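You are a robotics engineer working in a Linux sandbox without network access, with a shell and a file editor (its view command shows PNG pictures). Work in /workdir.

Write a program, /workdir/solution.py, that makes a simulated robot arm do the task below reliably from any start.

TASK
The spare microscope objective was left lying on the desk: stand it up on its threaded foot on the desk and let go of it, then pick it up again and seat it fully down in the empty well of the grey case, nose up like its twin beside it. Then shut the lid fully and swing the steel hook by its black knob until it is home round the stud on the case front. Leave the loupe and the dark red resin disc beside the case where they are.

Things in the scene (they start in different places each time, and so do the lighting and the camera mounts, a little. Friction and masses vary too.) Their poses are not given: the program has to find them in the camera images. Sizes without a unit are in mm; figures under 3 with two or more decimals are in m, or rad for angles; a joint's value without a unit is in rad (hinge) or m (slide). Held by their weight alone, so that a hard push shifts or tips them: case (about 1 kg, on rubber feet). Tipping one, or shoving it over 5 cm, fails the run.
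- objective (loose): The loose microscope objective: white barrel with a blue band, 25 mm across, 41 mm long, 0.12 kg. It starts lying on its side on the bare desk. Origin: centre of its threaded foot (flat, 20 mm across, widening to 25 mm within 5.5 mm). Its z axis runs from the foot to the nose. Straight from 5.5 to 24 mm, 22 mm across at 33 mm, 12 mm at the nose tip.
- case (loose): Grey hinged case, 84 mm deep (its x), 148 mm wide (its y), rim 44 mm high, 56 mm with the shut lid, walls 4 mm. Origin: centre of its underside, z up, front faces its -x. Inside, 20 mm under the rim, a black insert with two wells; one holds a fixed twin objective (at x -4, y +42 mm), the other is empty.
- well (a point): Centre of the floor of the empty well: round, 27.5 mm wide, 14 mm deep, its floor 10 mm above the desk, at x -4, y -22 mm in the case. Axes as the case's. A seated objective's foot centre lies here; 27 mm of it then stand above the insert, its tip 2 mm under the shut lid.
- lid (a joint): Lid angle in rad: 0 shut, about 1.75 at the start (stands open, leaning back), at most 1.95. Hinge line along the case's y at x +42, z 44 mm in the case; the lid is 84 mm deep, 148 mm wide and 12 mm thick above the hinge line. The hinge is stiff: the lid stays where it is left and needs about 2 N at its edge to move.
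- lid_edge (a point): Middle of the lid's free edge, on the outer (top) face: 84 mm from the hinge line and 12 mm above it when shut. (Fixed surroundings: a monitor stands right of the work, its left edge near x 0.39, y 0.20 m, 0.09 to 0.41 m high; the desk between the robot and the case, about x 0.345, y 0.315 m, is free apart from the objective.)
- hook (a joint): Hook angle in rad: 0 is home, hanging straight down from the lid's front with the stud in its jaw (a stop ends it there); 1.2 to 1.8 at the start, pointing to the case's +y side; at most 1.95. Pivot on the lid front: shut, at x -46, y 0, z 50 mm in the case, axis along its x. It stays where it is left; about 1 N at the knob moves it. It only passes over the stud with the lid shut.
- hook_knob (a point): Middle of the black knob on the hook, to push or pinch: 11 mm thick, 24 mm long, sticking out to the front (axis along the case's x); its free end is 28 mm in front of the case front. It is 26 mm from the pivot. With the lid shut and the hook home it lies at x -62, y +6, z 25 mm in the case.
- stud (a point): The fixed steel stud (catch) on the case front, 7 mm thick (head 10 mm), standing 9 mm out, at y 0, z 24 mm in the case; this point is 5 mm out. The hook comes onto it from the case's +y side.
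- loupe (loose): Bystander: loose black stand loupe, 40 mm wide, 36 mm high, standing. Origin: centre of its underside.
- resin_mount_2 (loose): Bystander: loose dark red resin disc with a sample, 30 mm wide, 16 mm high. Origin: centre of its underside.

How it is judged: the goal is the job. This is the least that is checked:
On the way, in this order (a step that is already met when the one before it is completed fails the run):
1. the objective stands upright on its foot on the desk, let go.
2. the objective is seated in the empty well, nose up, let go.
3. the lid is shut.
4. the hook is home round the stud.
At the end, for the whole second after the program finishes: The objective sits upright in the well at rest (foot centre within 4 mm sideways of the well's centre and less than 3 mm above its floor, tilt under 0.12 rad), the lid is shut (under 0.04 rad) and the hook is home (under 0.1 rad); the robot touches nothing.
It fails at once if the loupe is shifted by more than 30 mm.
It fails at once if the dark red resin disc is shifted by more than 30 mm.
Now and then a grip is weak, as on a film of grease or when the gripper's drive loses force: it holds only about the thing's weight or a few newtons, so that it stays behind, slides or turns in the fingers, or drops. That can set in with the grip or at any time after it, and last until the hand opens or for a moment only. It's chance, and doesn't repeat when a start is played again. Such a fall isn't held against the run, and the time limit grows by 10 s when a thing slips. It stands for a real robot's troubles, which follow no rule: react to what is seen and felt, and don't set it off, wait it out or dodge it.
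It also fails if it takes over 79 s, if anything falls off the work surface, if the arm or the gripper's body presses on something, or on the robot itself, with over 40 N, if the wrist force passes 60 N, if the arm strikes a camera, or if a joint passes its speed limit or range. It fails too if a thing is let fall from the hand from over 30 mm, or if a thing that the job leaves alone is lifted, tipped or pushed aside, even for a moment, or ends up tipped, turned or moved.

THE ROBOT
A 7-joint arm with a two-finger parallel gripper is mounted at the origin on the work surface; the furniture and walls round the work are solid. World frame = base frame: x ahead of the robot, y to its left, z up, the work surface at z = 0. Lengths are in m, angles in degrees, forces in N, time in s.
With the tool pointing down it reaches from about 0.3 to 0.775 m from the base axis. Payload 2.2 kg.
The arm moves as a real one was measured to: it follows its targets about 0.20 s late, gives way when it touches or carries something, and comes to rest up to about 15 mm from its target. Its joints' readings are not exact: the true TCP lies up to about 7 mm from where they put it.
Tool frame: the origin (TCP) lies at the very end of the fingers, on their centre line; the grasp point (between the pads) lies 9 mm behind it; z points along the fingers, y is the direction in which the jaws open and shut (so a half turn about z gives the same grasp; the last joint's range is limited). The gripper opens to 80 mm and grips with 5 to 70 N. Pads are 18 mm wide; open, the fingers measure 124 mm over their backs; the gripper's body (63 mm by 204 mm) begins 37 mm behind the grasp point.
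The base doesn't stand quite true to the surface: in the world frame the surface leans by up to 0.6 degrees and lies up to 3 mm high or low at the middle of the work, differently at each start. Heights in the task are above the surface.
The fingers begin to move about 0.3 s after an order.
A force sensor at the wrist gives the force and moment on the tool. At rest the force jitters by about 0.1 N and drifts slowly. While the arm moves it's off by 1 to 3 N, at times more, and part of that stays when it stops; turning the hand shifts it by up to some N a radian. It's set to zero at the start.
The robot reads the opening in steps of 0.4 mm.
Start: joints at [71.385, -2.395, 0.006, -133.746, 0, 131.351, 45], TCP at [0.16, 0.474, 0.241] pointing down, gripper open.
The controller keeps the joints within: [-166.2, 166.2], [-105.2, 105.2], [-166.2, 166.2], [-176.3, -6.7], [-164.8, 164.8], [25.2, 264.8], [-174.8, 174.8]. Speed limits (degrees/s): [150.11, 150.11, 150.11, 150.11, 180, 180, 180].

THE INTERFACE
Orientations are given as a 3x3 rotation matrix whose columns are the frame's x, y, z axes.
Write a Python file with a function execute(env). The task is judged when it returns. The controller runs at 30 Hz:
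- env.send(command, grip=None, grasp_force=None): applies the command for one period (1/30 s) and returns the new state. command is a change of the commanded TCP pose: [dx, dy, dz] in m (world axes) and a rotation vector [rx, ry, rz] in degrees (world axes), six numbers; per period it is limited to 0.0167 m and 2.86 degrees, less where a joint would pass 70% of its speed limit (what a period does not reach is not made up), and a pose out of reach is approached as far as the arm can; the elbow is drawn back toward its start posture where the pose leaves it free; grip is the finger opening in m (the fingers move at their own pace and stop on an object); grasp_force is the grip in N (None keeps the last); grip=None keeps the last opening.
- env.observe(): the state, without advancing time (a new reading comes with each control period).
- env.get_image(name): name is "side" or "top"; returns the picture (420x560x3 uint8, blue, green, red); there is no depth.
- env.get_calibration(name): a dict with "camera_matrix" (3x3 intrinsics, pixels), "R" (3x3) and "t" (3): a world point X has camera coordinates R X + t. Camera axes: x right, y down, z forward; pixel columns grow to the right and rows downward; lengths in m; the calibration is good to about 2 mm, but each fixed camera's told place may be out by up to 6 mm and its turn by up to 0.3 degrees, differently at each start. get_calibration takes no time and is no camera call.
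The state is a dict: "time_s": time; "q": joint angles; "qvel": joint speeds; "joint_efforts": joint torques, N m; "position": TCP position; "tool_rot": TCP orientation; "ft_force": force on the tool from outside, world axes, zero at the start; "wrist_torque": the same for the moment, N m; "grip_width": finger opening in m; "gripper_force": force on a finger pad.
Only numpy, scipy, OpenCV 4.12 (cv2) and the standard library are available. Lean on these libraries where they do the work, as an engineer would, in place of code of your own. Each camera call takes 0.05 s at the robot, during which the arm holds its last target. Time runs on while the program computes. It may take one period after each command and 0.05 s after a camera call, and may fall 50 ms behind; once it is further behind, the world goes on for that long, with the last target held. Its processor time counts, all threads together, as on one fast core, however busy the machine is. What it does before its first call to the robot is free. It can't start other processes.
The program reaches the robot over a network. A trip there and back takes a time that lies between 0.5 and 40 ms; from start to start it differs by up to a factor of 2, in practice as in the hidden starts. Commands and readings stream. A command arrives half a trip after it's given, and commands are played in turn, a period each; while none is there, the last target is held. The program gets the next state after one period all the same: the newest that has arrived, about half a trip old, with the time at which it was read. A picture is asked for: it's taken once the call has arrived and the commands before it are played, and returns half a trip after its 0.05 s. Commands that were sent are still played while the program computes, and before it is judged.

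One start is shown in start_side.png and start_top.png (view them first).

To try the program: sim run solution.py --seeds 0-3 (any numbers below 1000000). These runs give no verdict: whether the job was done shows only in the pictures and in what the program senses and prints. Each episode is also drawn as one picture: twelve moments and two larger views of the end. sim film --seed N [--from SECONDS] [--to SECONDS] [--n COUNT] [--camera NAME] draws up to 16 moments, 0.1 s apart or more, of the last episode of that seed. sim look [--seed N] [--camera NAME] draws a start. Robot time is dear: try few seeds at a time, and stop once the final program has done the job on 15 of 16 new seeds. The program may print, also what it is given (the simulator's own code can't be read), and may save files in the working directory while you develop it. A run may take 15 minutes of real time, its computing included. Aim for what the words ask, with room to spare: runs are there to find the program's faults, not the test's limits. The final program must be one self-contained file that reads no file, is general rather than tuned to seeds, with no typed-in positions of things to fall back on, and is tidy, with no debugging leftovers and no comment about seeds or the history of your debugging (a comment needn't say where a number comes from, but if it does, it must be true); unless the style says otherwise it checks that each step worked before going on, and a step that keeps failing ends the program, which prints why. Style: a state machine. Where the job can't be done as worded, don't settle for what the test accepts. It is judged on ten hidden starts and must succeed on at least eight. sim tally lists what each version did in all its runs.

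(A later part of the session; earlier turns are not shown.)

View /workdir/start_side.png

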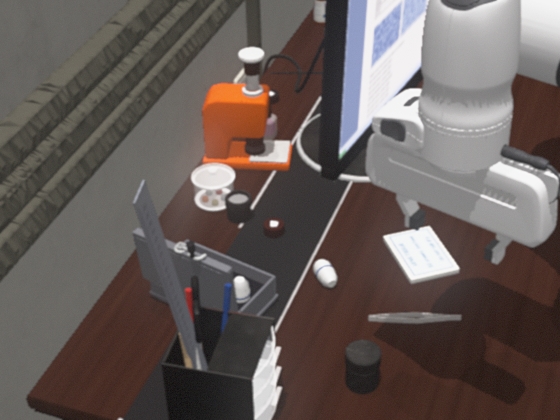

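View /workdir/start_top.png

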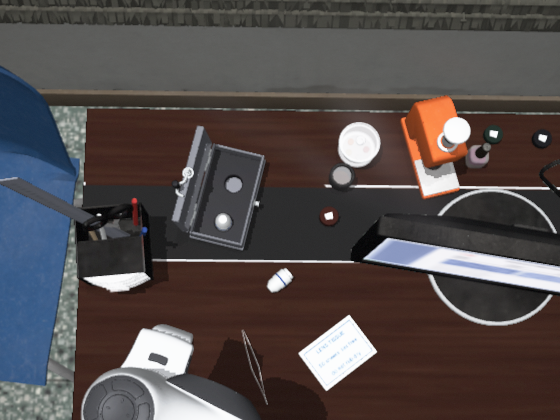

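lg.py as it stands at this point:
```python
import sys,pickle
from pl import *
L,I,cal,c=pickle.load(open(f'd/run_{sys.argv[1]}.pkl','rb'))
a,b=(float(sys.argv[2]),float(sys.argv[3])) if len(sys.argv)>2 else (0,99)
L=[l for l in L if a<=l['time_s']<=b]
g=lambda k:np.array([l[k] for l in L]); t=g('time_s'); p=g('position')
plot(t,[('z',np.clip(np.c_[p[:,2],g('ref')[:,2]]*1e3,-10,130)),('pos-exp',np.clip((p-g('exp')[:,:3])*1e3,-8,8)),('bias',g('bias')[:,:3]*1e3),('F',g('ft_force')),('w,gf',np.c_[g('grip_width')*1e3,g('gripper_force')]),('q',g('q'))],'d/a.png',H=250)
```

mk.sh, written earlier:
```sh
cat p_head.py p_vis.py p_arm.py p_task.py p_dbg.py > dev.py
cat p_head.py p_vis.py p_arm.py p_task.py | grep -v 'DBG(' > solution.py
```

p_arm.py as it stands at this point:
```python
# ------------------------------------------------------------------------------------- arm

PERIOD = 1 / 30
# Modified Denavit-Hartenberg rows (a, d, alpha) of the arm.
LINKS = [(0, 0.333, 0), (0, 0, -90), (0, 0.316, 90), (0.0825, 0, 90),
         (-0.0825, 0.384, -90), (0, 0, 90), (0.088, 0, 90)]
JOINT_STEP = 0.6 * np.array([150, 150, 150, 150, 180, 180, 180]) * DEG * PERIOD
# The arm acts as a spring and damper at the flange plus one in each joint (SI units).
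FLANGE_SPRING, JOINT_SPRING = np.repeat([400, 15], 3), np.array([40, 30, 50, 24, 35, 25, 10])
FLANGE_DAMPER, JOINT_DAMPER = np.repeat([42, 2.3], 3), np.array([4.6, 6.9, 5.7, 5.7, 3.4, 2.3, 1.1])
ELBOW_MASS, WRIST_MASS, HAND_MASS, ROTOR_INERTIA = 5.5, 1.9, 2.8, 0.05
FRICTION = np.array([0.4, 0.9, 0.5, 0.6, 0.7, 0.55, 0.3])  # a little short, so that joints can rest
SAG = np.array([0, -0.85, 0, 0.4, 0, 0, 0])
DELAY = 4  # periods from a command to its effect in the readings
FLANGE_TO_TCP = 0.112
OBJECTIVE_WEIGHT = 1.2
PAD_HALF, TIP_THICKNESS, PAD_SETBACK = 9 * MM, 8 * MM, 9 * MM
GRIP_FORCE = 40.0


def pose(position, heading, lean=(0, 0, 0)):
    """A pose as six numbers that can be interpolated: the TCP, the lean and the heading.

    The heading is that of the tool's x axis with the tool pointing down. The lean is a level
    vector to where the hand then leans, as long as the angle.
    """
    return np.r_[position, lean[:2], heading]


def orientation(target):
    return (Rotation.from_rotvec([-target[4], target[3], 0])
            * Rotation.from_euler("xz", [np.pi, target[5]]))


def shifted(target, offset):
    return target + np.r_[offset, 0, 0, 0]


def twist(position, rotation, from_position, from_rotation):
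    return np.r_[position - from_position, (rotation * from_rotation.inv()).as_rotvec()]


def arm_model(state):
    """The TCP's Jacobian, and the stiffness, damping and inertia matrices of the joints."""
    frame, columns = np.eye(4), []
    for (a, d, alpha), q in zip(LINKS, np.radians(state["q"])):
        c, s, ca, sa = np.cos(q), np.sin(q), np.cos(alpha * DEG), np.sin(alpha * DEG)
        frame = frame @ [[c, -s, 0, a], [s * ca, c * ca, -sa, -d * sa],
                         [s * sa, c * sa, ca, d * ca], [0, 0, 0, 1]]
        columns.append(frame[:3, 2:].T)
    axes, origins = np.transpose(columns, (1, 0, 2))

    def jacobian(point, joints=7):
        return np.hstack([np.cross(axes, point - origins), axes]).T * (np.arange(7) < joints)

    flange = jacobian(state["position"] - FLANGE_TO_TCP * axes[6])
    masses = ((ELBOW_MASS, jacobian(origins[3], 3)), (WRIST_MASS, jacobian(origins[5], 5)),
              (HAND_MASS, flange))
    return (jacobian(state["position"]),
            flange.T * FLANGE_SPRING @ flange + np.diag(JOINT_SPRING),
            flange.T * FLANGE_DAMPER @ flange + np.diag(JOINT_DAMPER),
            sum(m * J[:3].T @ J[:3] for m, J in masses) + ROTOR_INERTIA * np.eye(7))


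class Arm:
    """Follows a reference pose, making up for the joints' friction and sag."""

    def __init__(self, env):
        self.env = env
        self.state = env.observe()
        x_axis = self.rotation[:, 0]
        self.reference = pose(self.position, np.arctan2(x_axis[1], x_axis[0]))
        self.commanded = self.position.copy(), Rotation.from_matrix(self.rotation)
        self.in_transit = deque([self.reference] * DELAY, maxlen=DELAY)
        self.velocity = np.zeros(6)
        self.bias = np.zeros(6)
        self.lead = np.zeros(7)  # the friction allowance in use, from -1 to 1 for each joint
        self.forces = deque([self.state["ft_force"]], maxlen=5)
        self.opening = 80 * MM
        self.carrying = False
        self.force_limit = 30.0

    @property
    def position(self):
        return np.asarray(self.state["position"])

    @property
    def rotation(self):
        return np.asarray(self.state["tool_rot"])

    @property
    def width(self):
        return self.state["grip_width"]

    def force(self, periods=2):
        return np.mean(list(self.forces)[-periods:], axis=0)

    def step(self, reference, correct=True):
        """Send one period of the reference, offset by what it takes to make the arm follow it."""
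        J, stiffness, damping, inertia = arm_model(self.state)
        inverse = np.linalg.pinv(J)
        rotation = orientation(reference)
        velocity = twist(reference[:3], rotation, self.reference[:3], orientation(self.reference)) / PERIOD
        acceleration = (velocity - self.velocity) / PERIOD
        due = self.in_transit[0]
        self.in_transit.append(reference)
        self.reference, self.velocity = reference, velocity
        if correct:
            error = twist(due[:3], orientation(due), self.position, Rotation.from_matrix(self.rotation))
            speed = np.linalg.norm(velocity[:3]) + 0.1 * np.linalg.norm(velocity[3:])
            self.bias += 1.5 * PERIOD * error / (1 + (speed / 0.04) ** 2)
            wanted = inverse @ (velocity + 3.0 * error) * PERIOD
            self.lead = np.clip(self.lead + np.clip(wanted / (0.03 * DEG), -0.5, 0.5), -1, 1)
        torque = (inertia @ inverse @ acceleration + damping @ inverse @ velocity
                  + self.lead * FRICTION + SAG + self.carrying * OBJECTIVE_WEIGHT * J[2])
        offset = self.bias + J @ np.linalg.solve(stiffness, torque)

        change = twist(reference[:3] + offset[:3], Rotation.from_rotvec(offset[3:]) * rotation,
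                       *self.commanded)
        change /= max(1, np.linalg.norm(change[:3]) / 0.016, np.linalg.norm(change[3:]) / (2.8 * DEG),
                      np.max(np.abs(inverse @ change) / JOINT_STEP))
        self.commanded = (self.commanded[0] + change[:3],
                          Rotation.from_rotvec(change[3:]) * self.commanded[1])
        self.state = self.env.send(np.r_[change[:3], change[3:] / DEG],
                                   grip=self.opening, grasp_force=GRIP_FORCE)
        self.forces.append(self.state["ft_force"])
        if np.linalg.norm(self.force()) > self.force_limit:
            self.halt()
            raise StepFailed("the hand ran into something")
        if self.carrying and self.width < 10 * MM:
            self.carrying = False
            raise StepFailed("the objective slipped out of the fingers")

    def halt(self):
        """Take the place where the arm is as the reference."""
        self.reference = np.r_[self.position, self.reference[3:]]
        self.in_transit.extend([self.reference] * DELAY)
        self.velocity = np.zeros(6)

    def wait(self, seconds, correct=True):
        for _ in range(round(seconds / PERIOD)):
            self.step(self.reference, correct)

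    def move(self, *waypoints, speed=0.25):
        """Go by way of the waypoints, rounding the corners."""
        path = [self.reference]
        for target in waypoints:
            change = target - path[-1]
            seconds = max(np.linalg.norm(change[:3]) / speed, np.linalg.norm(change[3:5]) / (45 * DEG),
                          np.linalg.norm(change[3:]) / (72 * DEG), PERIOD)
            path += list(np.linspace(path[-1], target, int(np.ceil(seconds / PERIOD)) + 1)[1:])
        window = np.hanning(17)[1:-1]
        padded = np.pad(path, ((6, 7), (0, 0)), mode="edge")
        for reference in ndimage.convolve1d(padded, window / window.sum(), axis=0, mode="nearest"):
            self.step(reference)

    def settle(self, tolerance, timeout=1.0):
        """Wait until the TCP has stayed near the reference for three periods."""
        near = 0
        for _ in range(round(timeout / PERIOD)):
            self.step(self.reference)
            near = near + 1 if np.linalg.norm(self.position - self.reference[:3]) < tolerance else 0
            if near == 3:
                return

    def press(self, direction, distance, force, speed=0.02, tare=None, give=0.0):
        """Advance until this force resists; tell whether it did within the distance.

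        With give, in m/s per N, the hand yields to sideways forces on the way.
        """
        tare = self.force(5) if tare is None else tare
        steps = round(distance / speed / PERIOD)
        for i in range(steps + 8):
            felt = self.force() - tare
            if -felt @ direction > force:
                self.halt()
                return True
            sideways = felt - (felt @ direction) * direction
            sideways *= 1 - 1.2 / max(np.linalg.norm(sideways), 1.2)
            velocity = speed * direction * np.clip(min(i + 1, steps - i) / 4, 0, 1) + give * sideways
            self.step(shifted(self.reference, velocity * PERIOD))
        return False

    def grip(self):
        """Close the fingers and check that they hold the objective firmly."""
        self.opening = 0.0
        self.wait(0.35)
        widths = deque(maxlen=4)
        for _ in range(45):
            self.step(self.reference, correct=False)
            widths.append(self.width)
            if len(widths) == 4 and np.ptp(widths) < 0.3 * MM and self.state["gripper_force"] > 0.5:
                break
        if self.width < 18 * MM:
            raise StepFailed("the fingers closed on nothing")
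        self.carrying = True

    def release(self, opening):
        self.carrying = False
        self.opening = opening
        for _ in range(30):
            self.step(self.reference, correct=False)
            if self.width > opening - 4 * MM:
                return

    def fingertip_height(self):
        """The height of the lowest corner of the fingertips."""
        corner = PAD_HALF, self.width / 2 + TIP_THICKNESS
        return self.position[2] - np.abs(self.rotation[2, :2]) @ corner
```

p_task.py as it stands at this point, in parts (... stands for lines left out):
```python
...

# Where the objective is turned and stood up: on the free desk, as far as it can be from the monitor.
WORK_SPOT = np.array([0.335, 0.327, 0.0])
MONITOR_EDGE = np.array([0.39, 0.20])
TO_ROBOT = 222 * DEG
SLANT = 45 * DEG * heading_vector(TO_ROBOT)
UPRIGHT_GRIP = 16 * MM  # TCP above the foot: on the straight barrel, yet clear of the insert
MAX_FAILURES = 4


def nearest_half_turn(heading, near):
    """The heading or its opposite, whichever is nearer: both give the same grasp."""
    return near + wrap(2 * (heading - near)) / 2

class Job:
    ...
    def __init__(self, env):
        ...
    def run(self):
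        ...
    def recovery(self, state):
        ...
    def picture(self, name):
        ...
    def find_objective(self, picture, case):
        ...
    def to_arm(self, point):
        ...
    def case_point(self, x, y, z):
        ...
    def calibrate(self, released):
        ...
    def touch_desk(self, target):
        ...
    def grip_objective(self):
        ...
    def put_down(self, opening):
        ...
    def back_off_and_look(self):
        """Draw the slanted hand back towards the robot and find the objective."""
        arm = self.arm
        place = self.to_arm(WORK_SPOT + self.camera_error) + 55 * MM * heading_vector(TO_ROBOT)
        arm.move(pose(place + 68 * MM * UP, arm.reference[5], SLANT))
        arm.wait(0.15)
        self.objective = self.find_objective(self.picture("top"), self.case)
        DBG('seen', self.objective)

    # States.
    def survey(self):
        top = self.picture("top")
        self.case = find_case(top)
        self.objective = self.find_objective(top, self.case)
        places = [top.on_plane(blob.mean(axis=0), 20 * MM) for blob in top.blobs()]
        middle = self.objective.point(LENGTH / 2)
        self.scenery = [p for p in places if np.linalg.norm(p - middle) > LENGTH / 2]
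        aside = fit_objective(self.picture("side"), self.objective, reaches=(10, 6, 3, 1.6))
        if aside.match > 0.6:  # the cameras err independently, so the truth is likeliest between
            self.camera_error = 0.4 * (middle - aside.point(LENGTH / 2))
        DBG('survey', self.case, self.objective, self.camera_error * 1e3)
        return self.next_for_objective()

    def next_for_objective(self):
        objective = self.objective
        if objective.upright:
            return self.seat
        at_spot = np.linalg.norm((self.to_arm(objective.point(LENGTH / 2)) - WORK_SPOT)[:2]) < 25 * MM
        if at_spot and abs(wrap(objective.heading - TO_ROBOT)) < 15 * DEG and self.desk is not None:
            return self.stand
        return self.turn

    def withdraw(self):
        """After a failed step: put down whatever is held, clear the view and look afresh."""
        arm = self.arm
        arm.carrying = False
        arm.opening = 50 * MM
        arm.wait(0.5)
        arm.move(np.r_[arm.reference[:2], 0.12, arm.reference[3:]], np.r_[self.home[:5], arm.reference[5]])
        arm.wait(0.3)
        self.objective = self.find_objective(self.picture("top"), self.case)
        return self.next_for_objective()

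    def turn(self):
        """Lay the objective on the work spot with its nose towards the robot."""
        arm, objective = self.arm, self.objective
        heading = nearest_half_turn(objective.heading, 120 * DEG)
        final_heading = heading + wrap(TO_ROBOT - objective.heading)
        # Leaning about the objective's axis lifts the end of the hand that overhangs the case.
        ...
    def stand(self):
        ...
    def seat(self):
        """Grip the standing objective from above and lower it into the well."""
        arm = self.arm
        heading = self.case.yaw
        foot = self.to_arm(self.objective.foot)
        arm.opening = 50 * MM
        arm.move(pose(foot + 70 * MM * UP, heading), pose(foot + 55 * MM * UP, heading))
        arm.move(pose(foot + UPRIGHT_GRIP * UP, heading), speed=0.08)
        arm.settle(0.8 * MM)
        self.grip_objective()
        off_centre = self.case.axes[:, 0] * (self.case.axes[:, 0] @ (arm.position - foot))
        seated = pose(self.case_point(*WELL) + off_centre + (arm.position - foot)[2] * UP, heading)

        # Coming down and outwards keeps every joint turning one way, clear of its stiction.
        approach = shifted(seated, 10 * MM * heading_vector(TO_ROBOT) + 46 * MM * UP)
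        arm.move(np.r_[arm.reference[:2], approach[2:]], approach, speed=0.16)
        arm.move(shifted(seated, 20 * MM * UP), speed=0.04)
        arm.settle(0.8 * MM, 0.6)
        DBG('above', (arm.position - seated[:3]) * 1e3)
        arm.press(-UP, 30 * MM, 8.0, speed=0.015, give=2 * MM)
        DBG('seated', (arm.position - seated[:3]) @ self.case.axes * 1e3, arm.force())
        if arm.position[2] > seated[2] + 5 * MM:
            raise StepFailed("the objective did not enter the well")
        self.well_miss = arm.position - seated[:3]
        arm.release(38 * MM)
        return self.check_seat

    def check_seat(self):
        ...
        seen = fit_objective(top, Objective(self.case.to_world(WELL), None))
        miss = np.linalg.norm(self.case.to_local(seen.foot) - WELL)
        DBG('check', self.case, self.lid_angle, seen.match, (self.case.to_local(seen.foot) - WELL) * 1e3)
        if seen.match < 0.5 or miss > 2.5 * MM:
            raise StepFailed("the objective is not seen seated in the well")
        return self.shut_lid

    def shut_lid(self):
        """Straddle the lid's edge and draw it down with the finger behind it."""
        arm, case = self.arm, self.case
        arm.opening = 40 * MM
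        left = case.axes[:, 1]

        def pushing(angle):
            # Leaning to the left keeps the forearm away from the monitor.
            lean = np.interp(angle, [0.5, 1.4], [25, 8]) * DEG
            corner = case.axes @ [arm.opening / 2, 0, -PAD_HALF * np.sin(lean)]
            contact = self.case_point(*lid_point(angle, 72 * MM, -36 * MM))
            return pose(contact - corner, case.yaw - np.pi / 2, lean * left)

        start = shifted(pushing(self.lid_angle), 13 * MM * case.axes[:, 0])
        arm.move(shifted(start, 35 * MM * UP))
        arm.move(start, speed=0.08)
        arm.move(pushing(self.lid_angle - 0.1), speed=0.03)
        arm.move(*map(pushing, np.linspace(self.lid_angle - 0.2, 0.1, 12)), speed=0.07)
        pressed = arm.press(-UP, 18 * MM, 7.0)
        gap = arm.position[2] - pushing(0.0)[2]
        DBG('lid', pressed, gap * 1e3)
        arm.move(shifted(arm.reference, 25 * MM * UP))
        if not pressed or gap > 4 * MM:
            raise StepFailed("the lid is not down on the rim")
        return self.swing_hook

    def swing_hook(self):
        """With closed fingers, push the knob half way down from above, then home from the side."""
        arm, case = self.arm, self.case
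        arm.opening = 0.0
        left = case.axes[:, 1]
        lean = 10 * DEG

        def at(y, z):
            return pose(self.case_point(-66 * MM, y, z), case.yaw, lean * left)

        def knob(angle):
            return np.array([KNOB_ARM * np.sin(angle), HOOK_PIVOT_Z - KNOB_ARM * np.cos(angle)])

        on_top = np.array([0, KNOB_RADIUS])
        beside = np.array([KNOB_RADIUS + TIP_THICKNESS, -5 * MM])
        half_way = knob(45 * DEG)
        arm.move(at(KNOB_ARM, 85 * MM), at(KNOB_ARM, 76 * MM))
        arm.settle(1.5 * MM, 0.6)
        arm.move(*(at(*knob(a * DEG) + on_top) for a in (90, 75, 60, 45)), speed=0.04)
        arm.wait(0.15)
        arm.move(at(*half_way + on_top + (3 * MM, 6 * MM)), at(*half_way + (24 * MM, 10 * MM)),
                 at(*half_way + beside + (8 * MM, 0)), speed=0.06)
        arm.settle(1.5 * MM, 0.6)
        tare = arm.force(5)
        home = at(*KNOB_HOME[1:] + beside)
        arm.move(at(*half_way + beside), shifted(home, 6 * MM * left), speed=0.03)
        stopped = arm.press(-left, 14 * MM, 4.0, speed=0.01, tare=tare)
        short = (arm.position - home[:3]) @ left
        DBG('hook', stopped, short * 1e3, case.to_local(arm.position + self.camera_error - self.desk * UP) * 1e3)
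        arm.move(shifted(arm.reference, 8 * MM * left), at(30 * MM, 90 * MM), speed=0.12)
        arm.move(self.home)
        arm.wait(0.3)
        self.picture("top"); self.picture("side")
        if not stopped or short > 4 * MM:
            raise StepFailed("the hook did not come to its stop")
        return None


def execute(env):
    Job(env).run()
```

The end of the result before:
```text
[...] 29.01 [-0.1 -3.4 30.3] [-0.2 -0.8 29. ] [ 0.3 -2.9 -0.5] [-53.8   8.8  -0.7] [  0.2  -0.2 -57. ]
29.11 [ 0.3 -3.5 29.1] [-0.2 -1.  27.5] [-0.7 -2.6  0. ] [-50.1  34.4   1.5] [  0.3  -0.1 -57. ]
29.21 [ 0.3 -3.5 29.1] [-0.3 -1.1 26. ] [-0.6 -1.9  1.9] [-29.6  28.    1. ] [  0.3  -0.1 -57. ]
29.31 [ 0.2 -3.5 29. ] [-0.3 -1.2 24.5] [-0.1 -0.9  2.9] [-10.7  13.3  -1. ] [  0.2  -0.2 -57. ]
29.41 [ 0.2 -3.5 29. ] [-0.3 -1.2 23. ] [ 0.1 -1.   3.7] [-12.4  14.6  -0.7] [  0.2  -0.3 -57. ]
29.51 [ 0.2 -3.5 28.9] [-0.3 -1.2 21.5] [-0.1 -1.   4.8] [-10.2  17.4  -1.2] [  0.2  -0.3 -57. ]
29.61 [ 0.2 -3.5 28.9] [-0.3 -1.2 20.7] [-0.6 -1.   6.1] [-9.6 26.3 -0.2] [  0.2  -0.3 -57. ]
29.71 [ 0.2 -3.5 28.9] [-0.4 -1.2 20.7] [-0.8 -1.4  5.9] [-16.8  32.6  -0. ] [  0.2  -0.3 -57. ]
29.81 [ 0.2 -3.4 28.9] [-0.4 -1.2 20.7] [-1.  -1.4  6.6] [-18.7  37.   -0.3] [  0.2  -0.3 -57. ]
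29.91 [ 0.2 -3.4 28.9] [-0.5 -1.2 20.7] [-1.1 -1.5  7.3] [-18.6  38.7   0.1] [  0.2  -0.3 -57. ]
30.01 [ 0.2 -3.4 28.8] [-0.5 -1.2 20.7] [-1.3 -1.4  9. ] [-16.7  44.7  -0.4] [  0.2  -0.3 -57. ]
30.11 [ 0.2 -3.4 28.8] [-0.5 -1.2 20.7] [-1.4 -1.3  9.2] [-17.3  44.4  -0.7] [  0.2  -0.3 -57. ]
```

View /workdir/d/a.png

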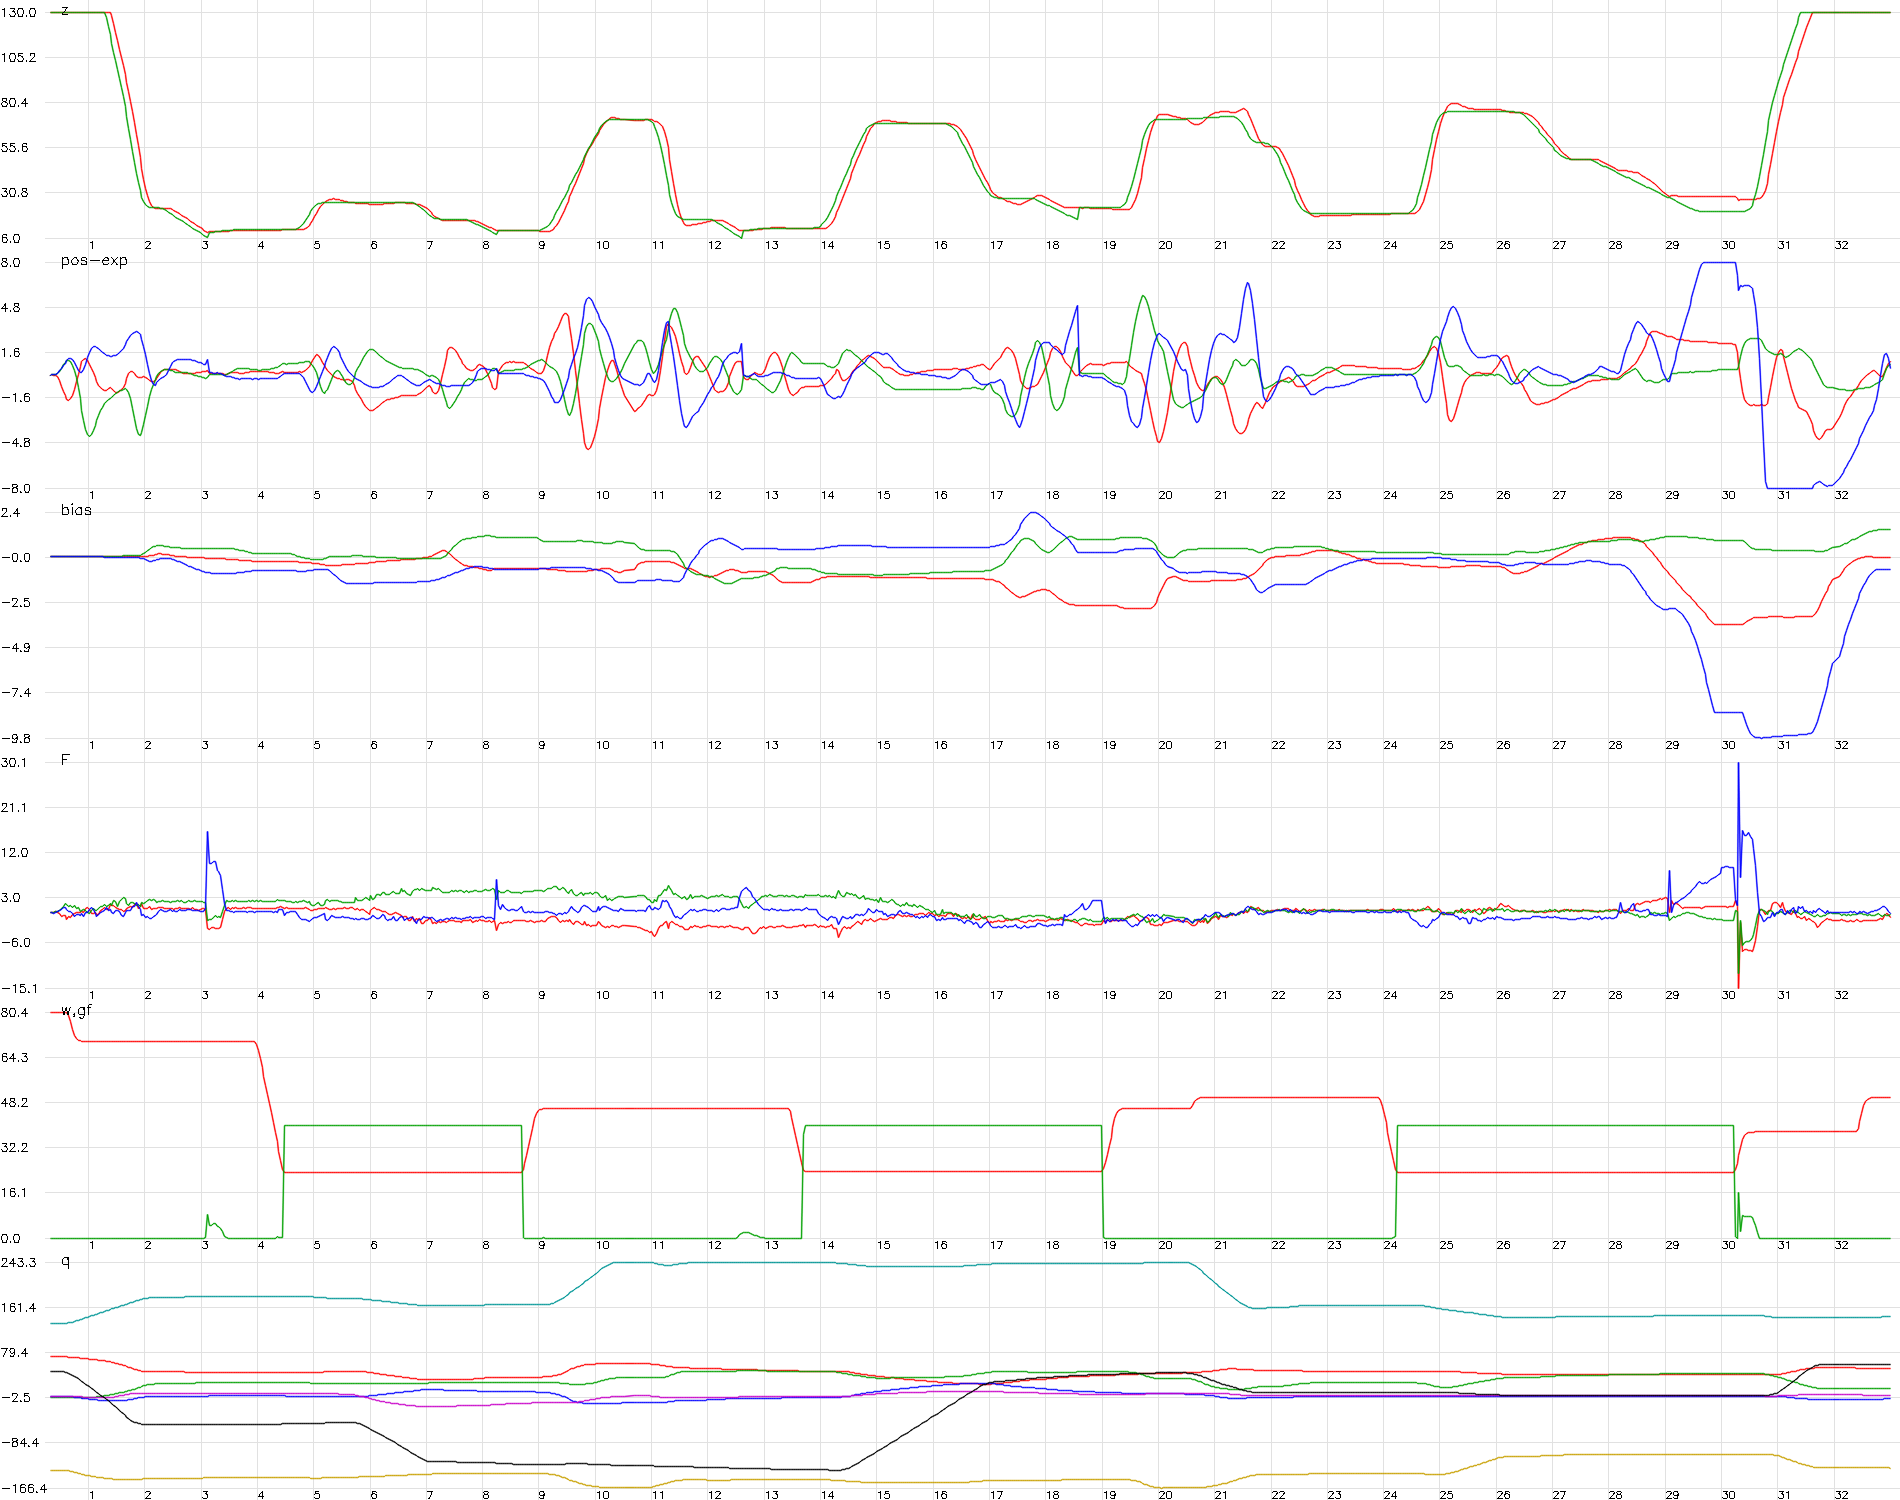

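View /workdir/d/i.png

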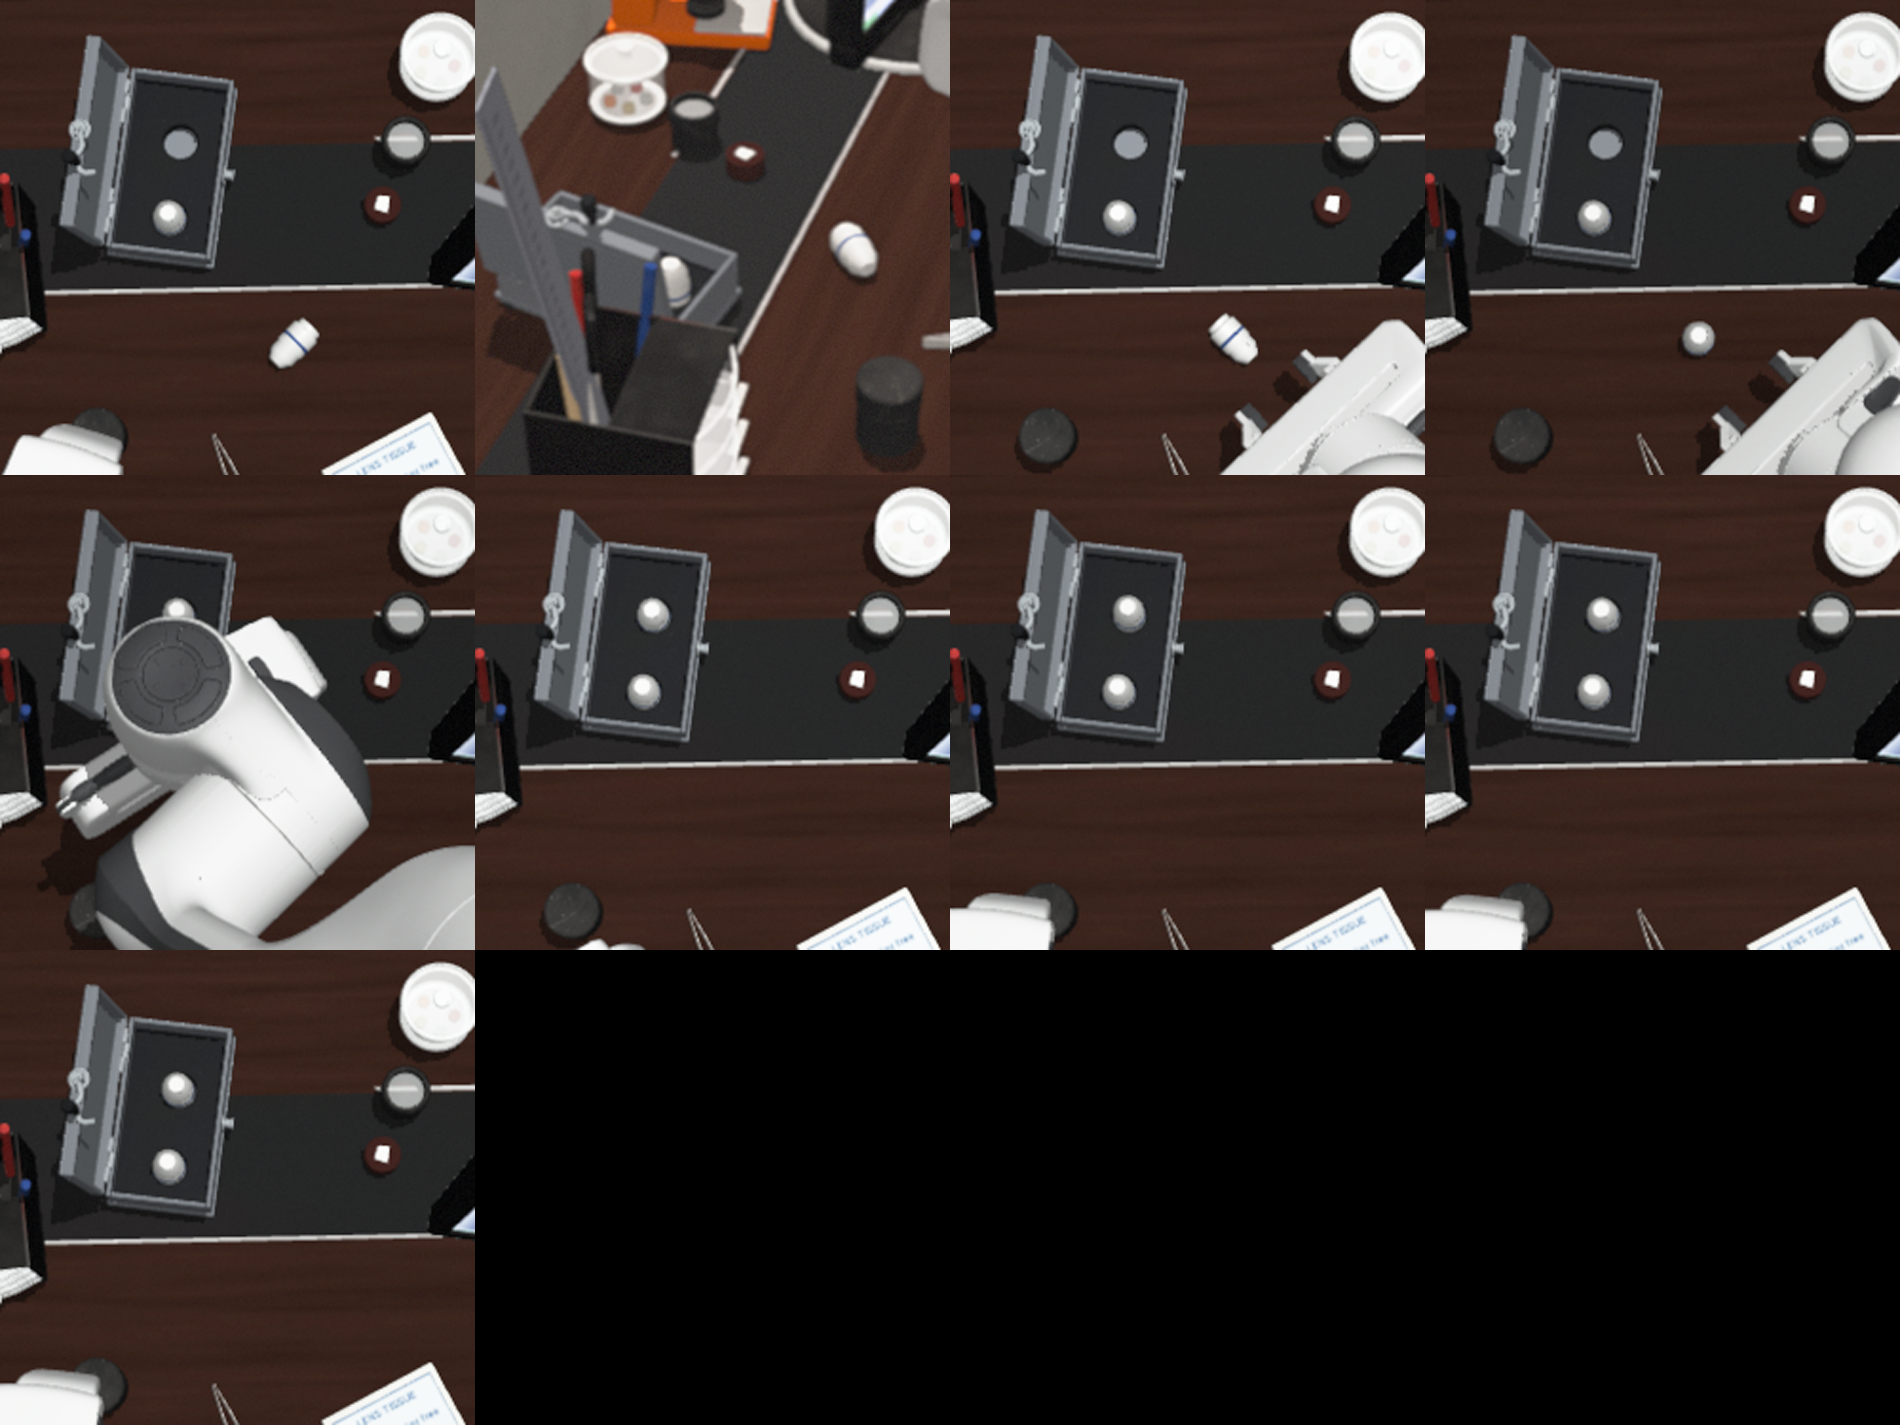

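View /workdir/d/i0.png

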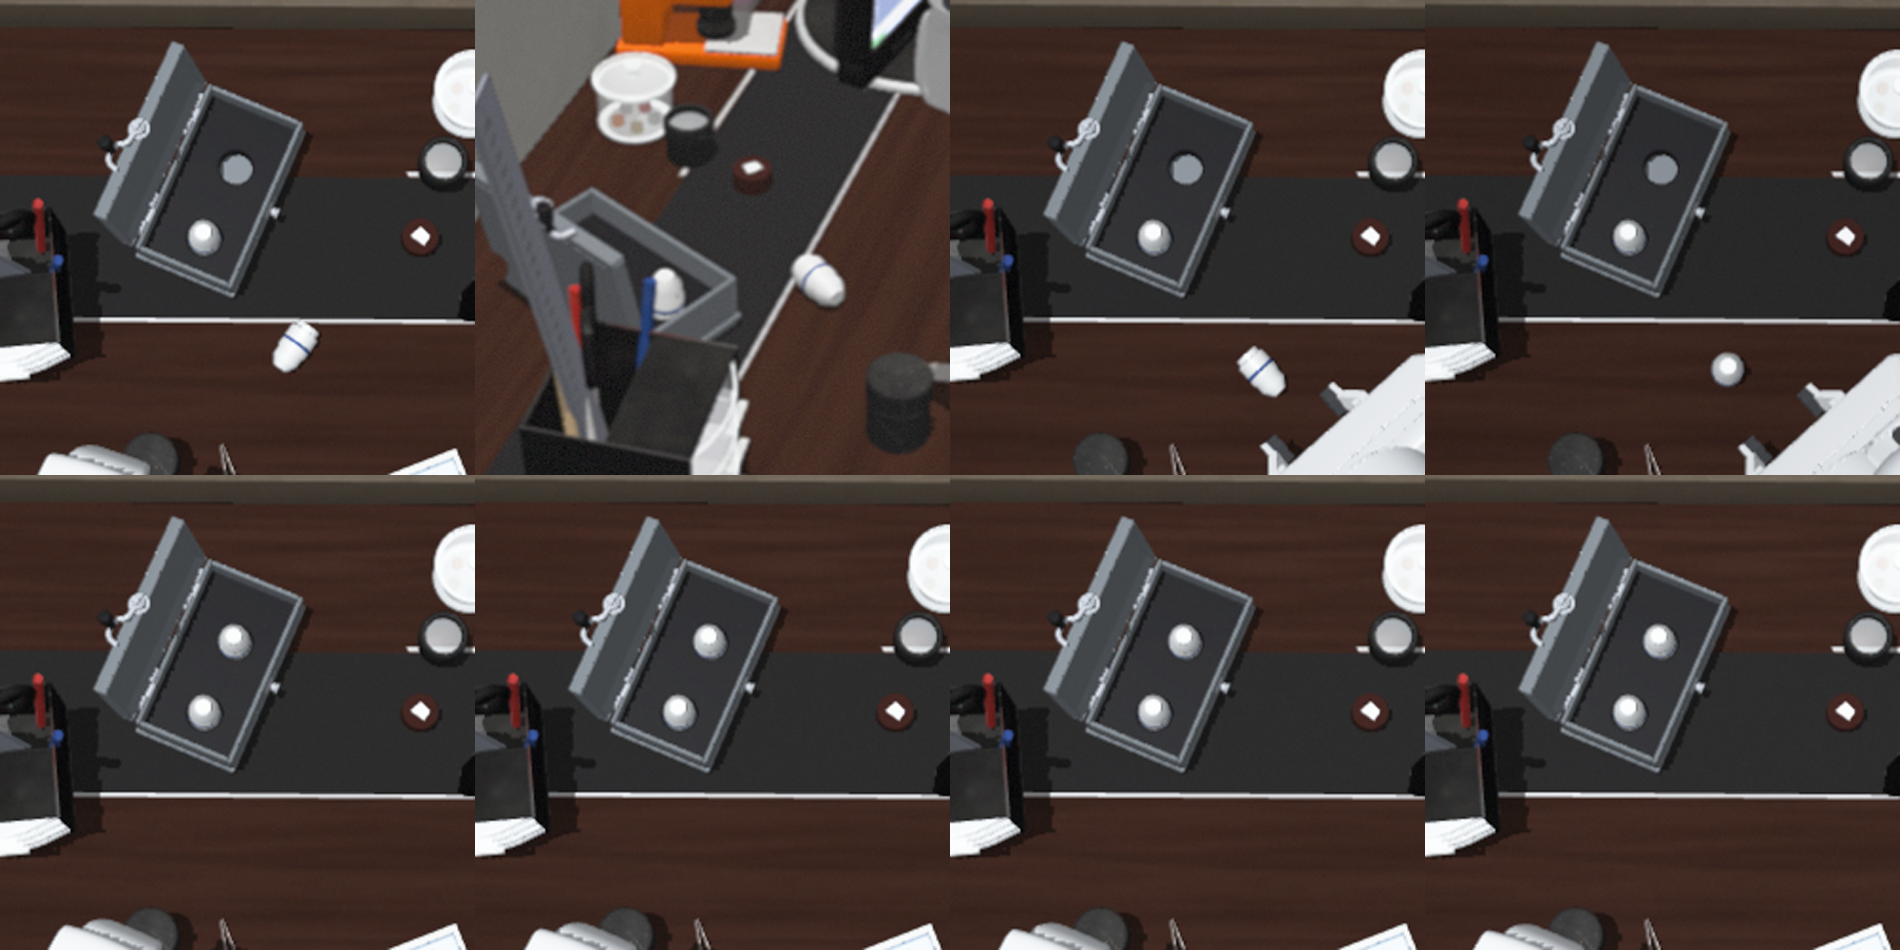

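```bash
cd /workdir; python3 lg.py 65124f 22 31; python3 - <<'E'
import pickle,numpy as np
np.set_printoptions(suppress=True,linewidth=200,precision=1)
L,I,cal,(o,y)=pickle.load(open(f'd/run_65124f.pkl','rb'))
for l in [l for l in L if 24<l['time_s']<30][::4]: print(round(l['time_s'],2),l['position']*1e3,round(l['grip_width']*1e3,2),round(l['gripper_force'],1),l['ft_force'])
E
sim film --seed 0 --from 24 --to 27 --n 6 --camera side; cp pics/$(ls -t pics | head -1) d/f.png
```

View /workdir/d/f.png

```text
24.01 [337.7 328.9  21.1] 37.7 0.0 [ 0.1 -0.   0.2]
24.14 [337.7 328.9  21.1] 24.41 0.2 [ 0.3  0.  -0. ]
24.27 [337.7 328.8  21.1] 22.98 39.9 [ 0.4  0.1 -0.4]
24.41 [337.7 328.8  21.1] 22.98 39.9 [ 0.3  0.1 -1. ]
24.54 [337.8 329.   22.4] 22.98 39.9 [ 0.2 -0.1 -1.9]
24.68 [338.2 330.2  31.3] 22.98 39.9 [-0.   0.2 -2.3]
24.81 [339.  331.7  50.6] 22.98 39.9 [-0.6  0.4 -1.6]
24.94 [341.4 332.9  70.5] 22.98 39.9 [-0.2  0.5 -0.6]
25.07 [350.5 334.9  79.8] 22.98 39.9 [-0.6 -0.3 -0.9]
25.21 [370.4 340.1  81.5] 22.98 39.9 [ 0.5 -0.5 -0.5]
25.34 [392.8 345.8  80. ] 22.98 39.9 [-0.6 -0.3 -1.2]
25.48 [413.9 351.6  78.7] 22.98 39.9 [ 0.5  0.1 -1.6]
25.61 [434.3 357.9  78.1] 22.98 39.9 [ 0.5 -0.4 -1.7]
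25.74 [454.6 364.2  78.1] 22.98 39.9 [-0.2  0.3 -0.8]
25.88 [474.7 370.3  78.2] 22.98 39.9 [ 0.4  0.  -1.2]
26.01 [490.4 374.5  77.8] 22.98 39.9 [ 0.8  0.2 -1. ]
26.14 [495.6 376.   76.7] 22.98 39.9 [ 1.   0.  -1.6]
26.27 [494.7 376.8  76.3] 23.34 22.5 [ 0.  -0.1 -0.8]
26.41 [493.9 377.5  76. ] 21.9 39.6 [ 0.2 -0.1 -1.3]
26.54 [493.7 377.7  74.3] 21.9 39.6 [ 0.2  0.1 -1.1]
26.68 [494.9 378.5  70.1] 21.9 39.6 [ 0.   0.3 -1.1]
26.81 [496.4 379.6  64.9] 21.9 39.6 [-0.1 -0.2 -1.4]
26.94 [498.  380.8  59.8] 21.9 39.6 [ 0.1  0.2 -1.2]
27.07 [499.7 382.   55. ] 21.9 40.0 [-0.2 -0.2  2.3]
27.21 [501.7 383.7  54.8] 21.9 39.7 [-0.   0.2 -0.4]
27.34 [502.2 383.6  54. ] 21.9 39.6 [ 0.8 -0.2 -0.6]
27.48 [502.6 382.9  52.8] 21.9 39.6 [ 0.8 -0.  -0.4]
27.61 [503.  382.7  51.8] 21.9 39.6 [ 1.1 -0.3 -0.3]
27.74 [503.3 382.9  51.5] 21.9 39.6 [ 1.  -0.6 -0.2]
27.88 [503.3 382.9  51.4] 21.9 39.6 [ 1.  -0.7 -0.2]
28.01 [503.3 382.9  51.4] 21.9 39.6 [ 1.  -0.8 -0.2]
28.14 [503.4 383.   50.8] 21.9 39.7 [ 2.1 -1.2  0.9]
28.27 [504.1 383.   49.8] 21.9 39.7 [ 1.8 -1.5  1. ]
28.41 [504.5 382.7  47.7] 21.9 39.6 [ 2.5 -1.5 -0.3]
28.54 [504.6 382.6  44.2] 21.9 39.6 [ 2.8 -1.3 -0.6]
28.68 [504.6 382.6  41.2] 21.9 39.6 [ 3.  -1.3 -0.3]
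28.81 [504.9 383.   41. ] 21.9 39.8 [ 1.9 -2.1  2.2]
28.94 [504.9 383.   40.9] 21.9 39.8 [ 2.  -2.2  3.2]
29.07 [504.9 383.   40.9] 21.9 39.9 [ 2.1 -2.4  4.3]
29.21 [504.9 383.   40.8] 21.9 40.0 [ 1.8 -2.3  5.8]
29.34 [504.9 383.   40.7] 21.9 40.2 [ 1.2 -2.4  7.7]
29.48 [504.9 383.   40.7] 21.9 40.3 [ 0.5 -2.3  9.5]
29.61 [505.  383.1  40.9] 21.9 40.0 [ 1.3 -1.5  4.6]
29.74 [505.  383.1  41. ] 23.34 0.7 [ 2.1 -0.5  1.6]
29.88 [502.  384.2  38.2] 34.46 0.0 [ 0.4  0.4 -0.1]
picture: /workdir/pics/part_2_0.png
```

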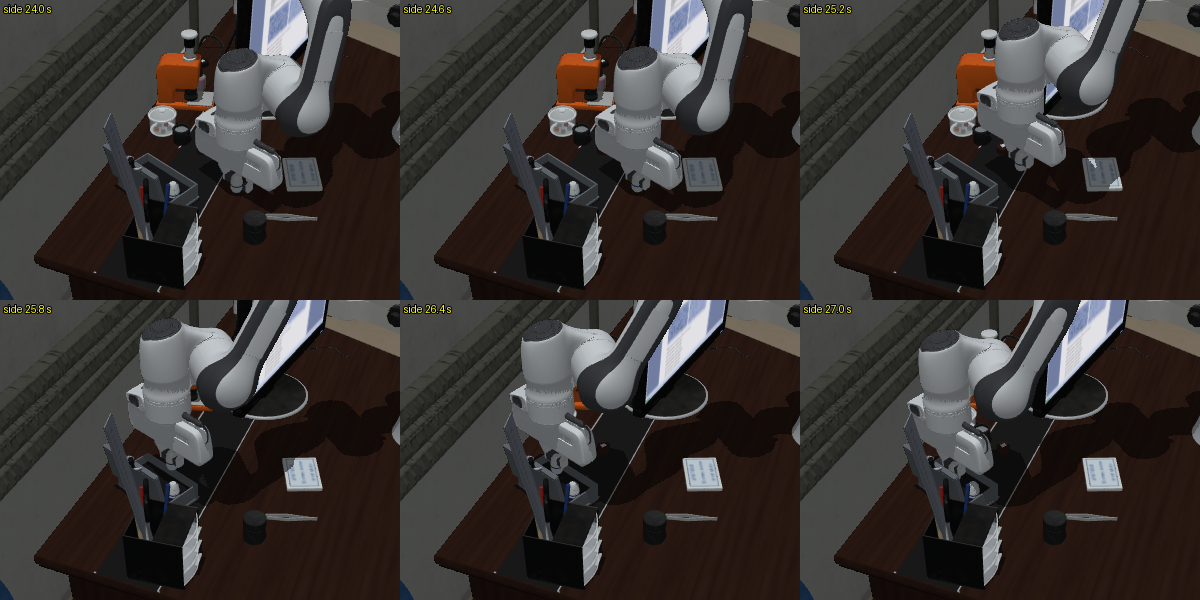

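```bash
cd /workdir; python3 - <<'E'
s=open('p_arm.py').read()
a=s.index('    def press('); b=s.index('    def grip(')
s=s[:a]+'''    def press(self, direction, distance, force, speed=0.02, tare=None, give=0.0):
        """Advance until this force resists; tell whether it did within the distance.

        With give, in m/s per N, the hand yields to sideways forces on the way.
        """
        tare = self.force(5) if tare is None else tare
        steps = round(distance / speed / PERIOD) + 4
        for i in range(steps + DELAY):
            felt = self.force() - tare
            if -felt @ direction > force:
                self.halt()
                return True
            sideways = felt - (felt @ direction) * direction
            sideways *= 1 - 1.0 / max(np.linalg.norm(sideways), 1.0)
            velocity = speed * direction * np.clip(min(i + 1, steps - i) / 4, 0, 1) + give * sideways
            self.step(shifted(self.reference, velocity * PERIOD), touching=np.linalg.norm(felt) > 1.5)
        return False

'''+s[b:]
s=s.replace("def step(self, reference, correct=True):","def step(self, reference, correct=True, touching=False):")
s=s.replace("            self.bias += 1.5","            if not touching:\n                self.bias += 1.5")
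s=s.replace('''        if self.carrying and self.width < 10 * MM:
''','''        if self.carrying and self.state["gripper_force"] < 0.7 * GRIP_FORCE or self.carrying and abs(self.width - self.gripped_width) > 0.9 * MM:
            if not self.slipped: DBG('SLIP', self.width * 1e3, self.state["gripper_force"])
            self.slipped = True
        if self.carrying and self.width < 10 * MM:
''').replace("        self.carrying = True\n","        self.carrying, self.slipped, self.gripped_width = True, False, self.width\n")
open('p_arm.py','w').write(s)
s=open('p_task.py').read()
a=s.index("        # Coming down and out"); b=s.index("    def shut_lid")
s=s[:a]+'''        self.picture("side")
        above = shifted(seated, 52 * MM * UP)
        arm.move(np.r_[arm.reference[:2], above[2:]], above, speed=0.16)
        arm.settle(1.5 * MM, 0.5)
        tare = arm.force(5)
        if not arm.press(-UP, 33 * MM, 6.0, speed=0.035, tare=tare, give=3 * MM):
            DBG('above', (arm.position - seated[:3]) @ self.case.axes * 1e3)
            arm.press(-UP, 32 * MM, 6.0, speed=0.015, tare=tare, give=3 * MM)
        DBG('seated', (arm.position - seated[:3]) @ self.case.axes * 1e3, arm.force() - tare)
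        if arm.position[2] > seated[2] + 5 * MM and not arm.slipped:
            raise StepFailed("the objective did not enter the well")
        arm.move(shifted(arm.reference, 0.5 * MM * UP))
        arm.release(38 * MM)
        return self.check_seat

    def check_seat(self):
        arm = self.arm
        back = heading_vector(TO_ROBOT)
        arm.move(shifted(arm.reference, 60 * MM * UP),
                 pose(self.case_point(*WELL) + 0.11 * back + 0.13 * UP, self.case.yaw - 45 * DEG, 25 * DEG * back))
        arm.wait(0.1)
        top = self.picture("top")
        self.case = fit_case(top, self.case)
        self.lid_angle = find_open_lid(top, self.case)
        seen = fit_objective(top, Objective(self.case.to_world(WELL), None))
        miss = np.linalg.norm(self.case.to_local(seen.foot) - WELL)
        DBG('check', self.case, self.lid_angle, seen.match, (self.case.to_local(seen.foot) - WELL) * 1e3)
        if seen.match < 0.5 or miss > 2.5 * MM:
            raise StepFailed("the objective is not seen seated in the well")
        return self.shut_lid

'''+s[b:]
s=s.replace("        DBG('seen', self.objective)\n","        DBG('seen', self.objective)\n        self.picture('side')\n").replace("MAX_FAILURES = 4","MAX_FAILURES = 1")
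open('p_task.py','w').write(s)
E
sh mk.sh; sim run dev.py --seeds 2-3
```

```text
seed 2: ran (33.95 s, 0.07 s of it while the program computed)
  peaks (forces smoothed over 0.04 s; joint_speed as a share of its limit): {'wrist_N': 22.01, 'joint_speed': 0.53}
  printed:
    0.0 survey Case([469.08 391.41   0.  ] 68.4) Obj([366.42 309.59  12.5 ] h=121.8 m=0.93) [-0.14 -4.63  0.  ]
    3.2 desk 1.35 [ 0.48 -0.37  0.86]
    4.7 grip 23.69 39.97 [-6.84 14.14 -5.8 ]
    8.7 down [334.95 327.56   7.53]
    10.9 seen Obj([343.34 335.63  12.5 ] h=226.1 m=0.88)
    10.9 calib [-0.14 -4.63  0.  ] update [-3.57  0.04]
    13.0 desk 2.18 [ 0.86 -0.98  1.31]
    14.3 grip 23.69 40.0 [-9.76 -9.62 -3.94]
    19.5 down [340.97 330.96  13.7 ]
    21.0 seen Obj([342.24 321.93  -0.  ] h=None m=0.96)
    21.0 calib [-0.14 -4.63  0.  ] update [ 4.16 -1.59]
    25.3 grip 22.98 39.97 [ 0.36  0.29 15.96]
    28.6 above [-0.71  0.68 17.39]
    30.3 seated [-0.22 -2.4   1.69] [-0.56 -2.23  6.  ]
    check_seat: the hand ran into something
    Giving up: check_seat failed 1 times.
    d6cc44
seed 3: ran (51.73 s, 0.19 s of it while the program computed)
  peaks (forces smoothed over 0.04 s; joint_speed as a share of its limit): {'wrist_N': 14.97, 'joint_speed': 0.55}
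  printed:
    0.0 survey Case([454.01 383.86   0.  ] 76.1) Obj([334.26 288.23  12.5 ] h=125.6 m=0.88) [-0.25 -0.92  0.  ]
    3.3 desk -1.85 [ 0.21  0.08 -2.35]
    4.8 grip 23.69 39.81 [-7.67 14.23 -5.26]
    8.7 down [334.92 327.8    5.15]
    10.9 seen Obj([343.36 316.49  12.5 ] h=222.2 m=0.90)
    10.9 calib [-0.25 -0.92  0.  ] update [  7.09 -11.91]
    13.0 desk -0.79 [ 1.52 -1.57  1.49]
    14.3 grip 23.34 39.99 [-9.54 -9.96 -4.11]
    18.9 down [341.24 331.56  21.67]
    20.4 seen Obj([336.84 314.76  -0.  ] h=None m=0.97)
    20.4 calib [-0.25 -0.92  0.  ] update [ -1.26 -13.21]
    24.6 grip 23.34 39.94 [ 0.29  0.15 15.94]
    27.8 above [-0.71  0.81 17.51]
    29.5 seated [ 0.22 -2.52  2.58] [-0.87 -1.16  6.09]
    32.1 check Case([454.05 383.97   0.  ] 76.3) 1.79 0.72 [0.13 0.35 0.  ]
    38.7 lid True 1.52
    47.0 hook False -2.02 [-66.35  17.48  19.22]
    swing_hook: the hook did not come to its stop
    Giving up: swing_hook failed 1 times.
    4be6b5
seed 2 drawn, picture: /workdir/pics/film_20_2.png
seed 3 drawn, picture: /workdir/pics/film_20_3.png
2 run
```

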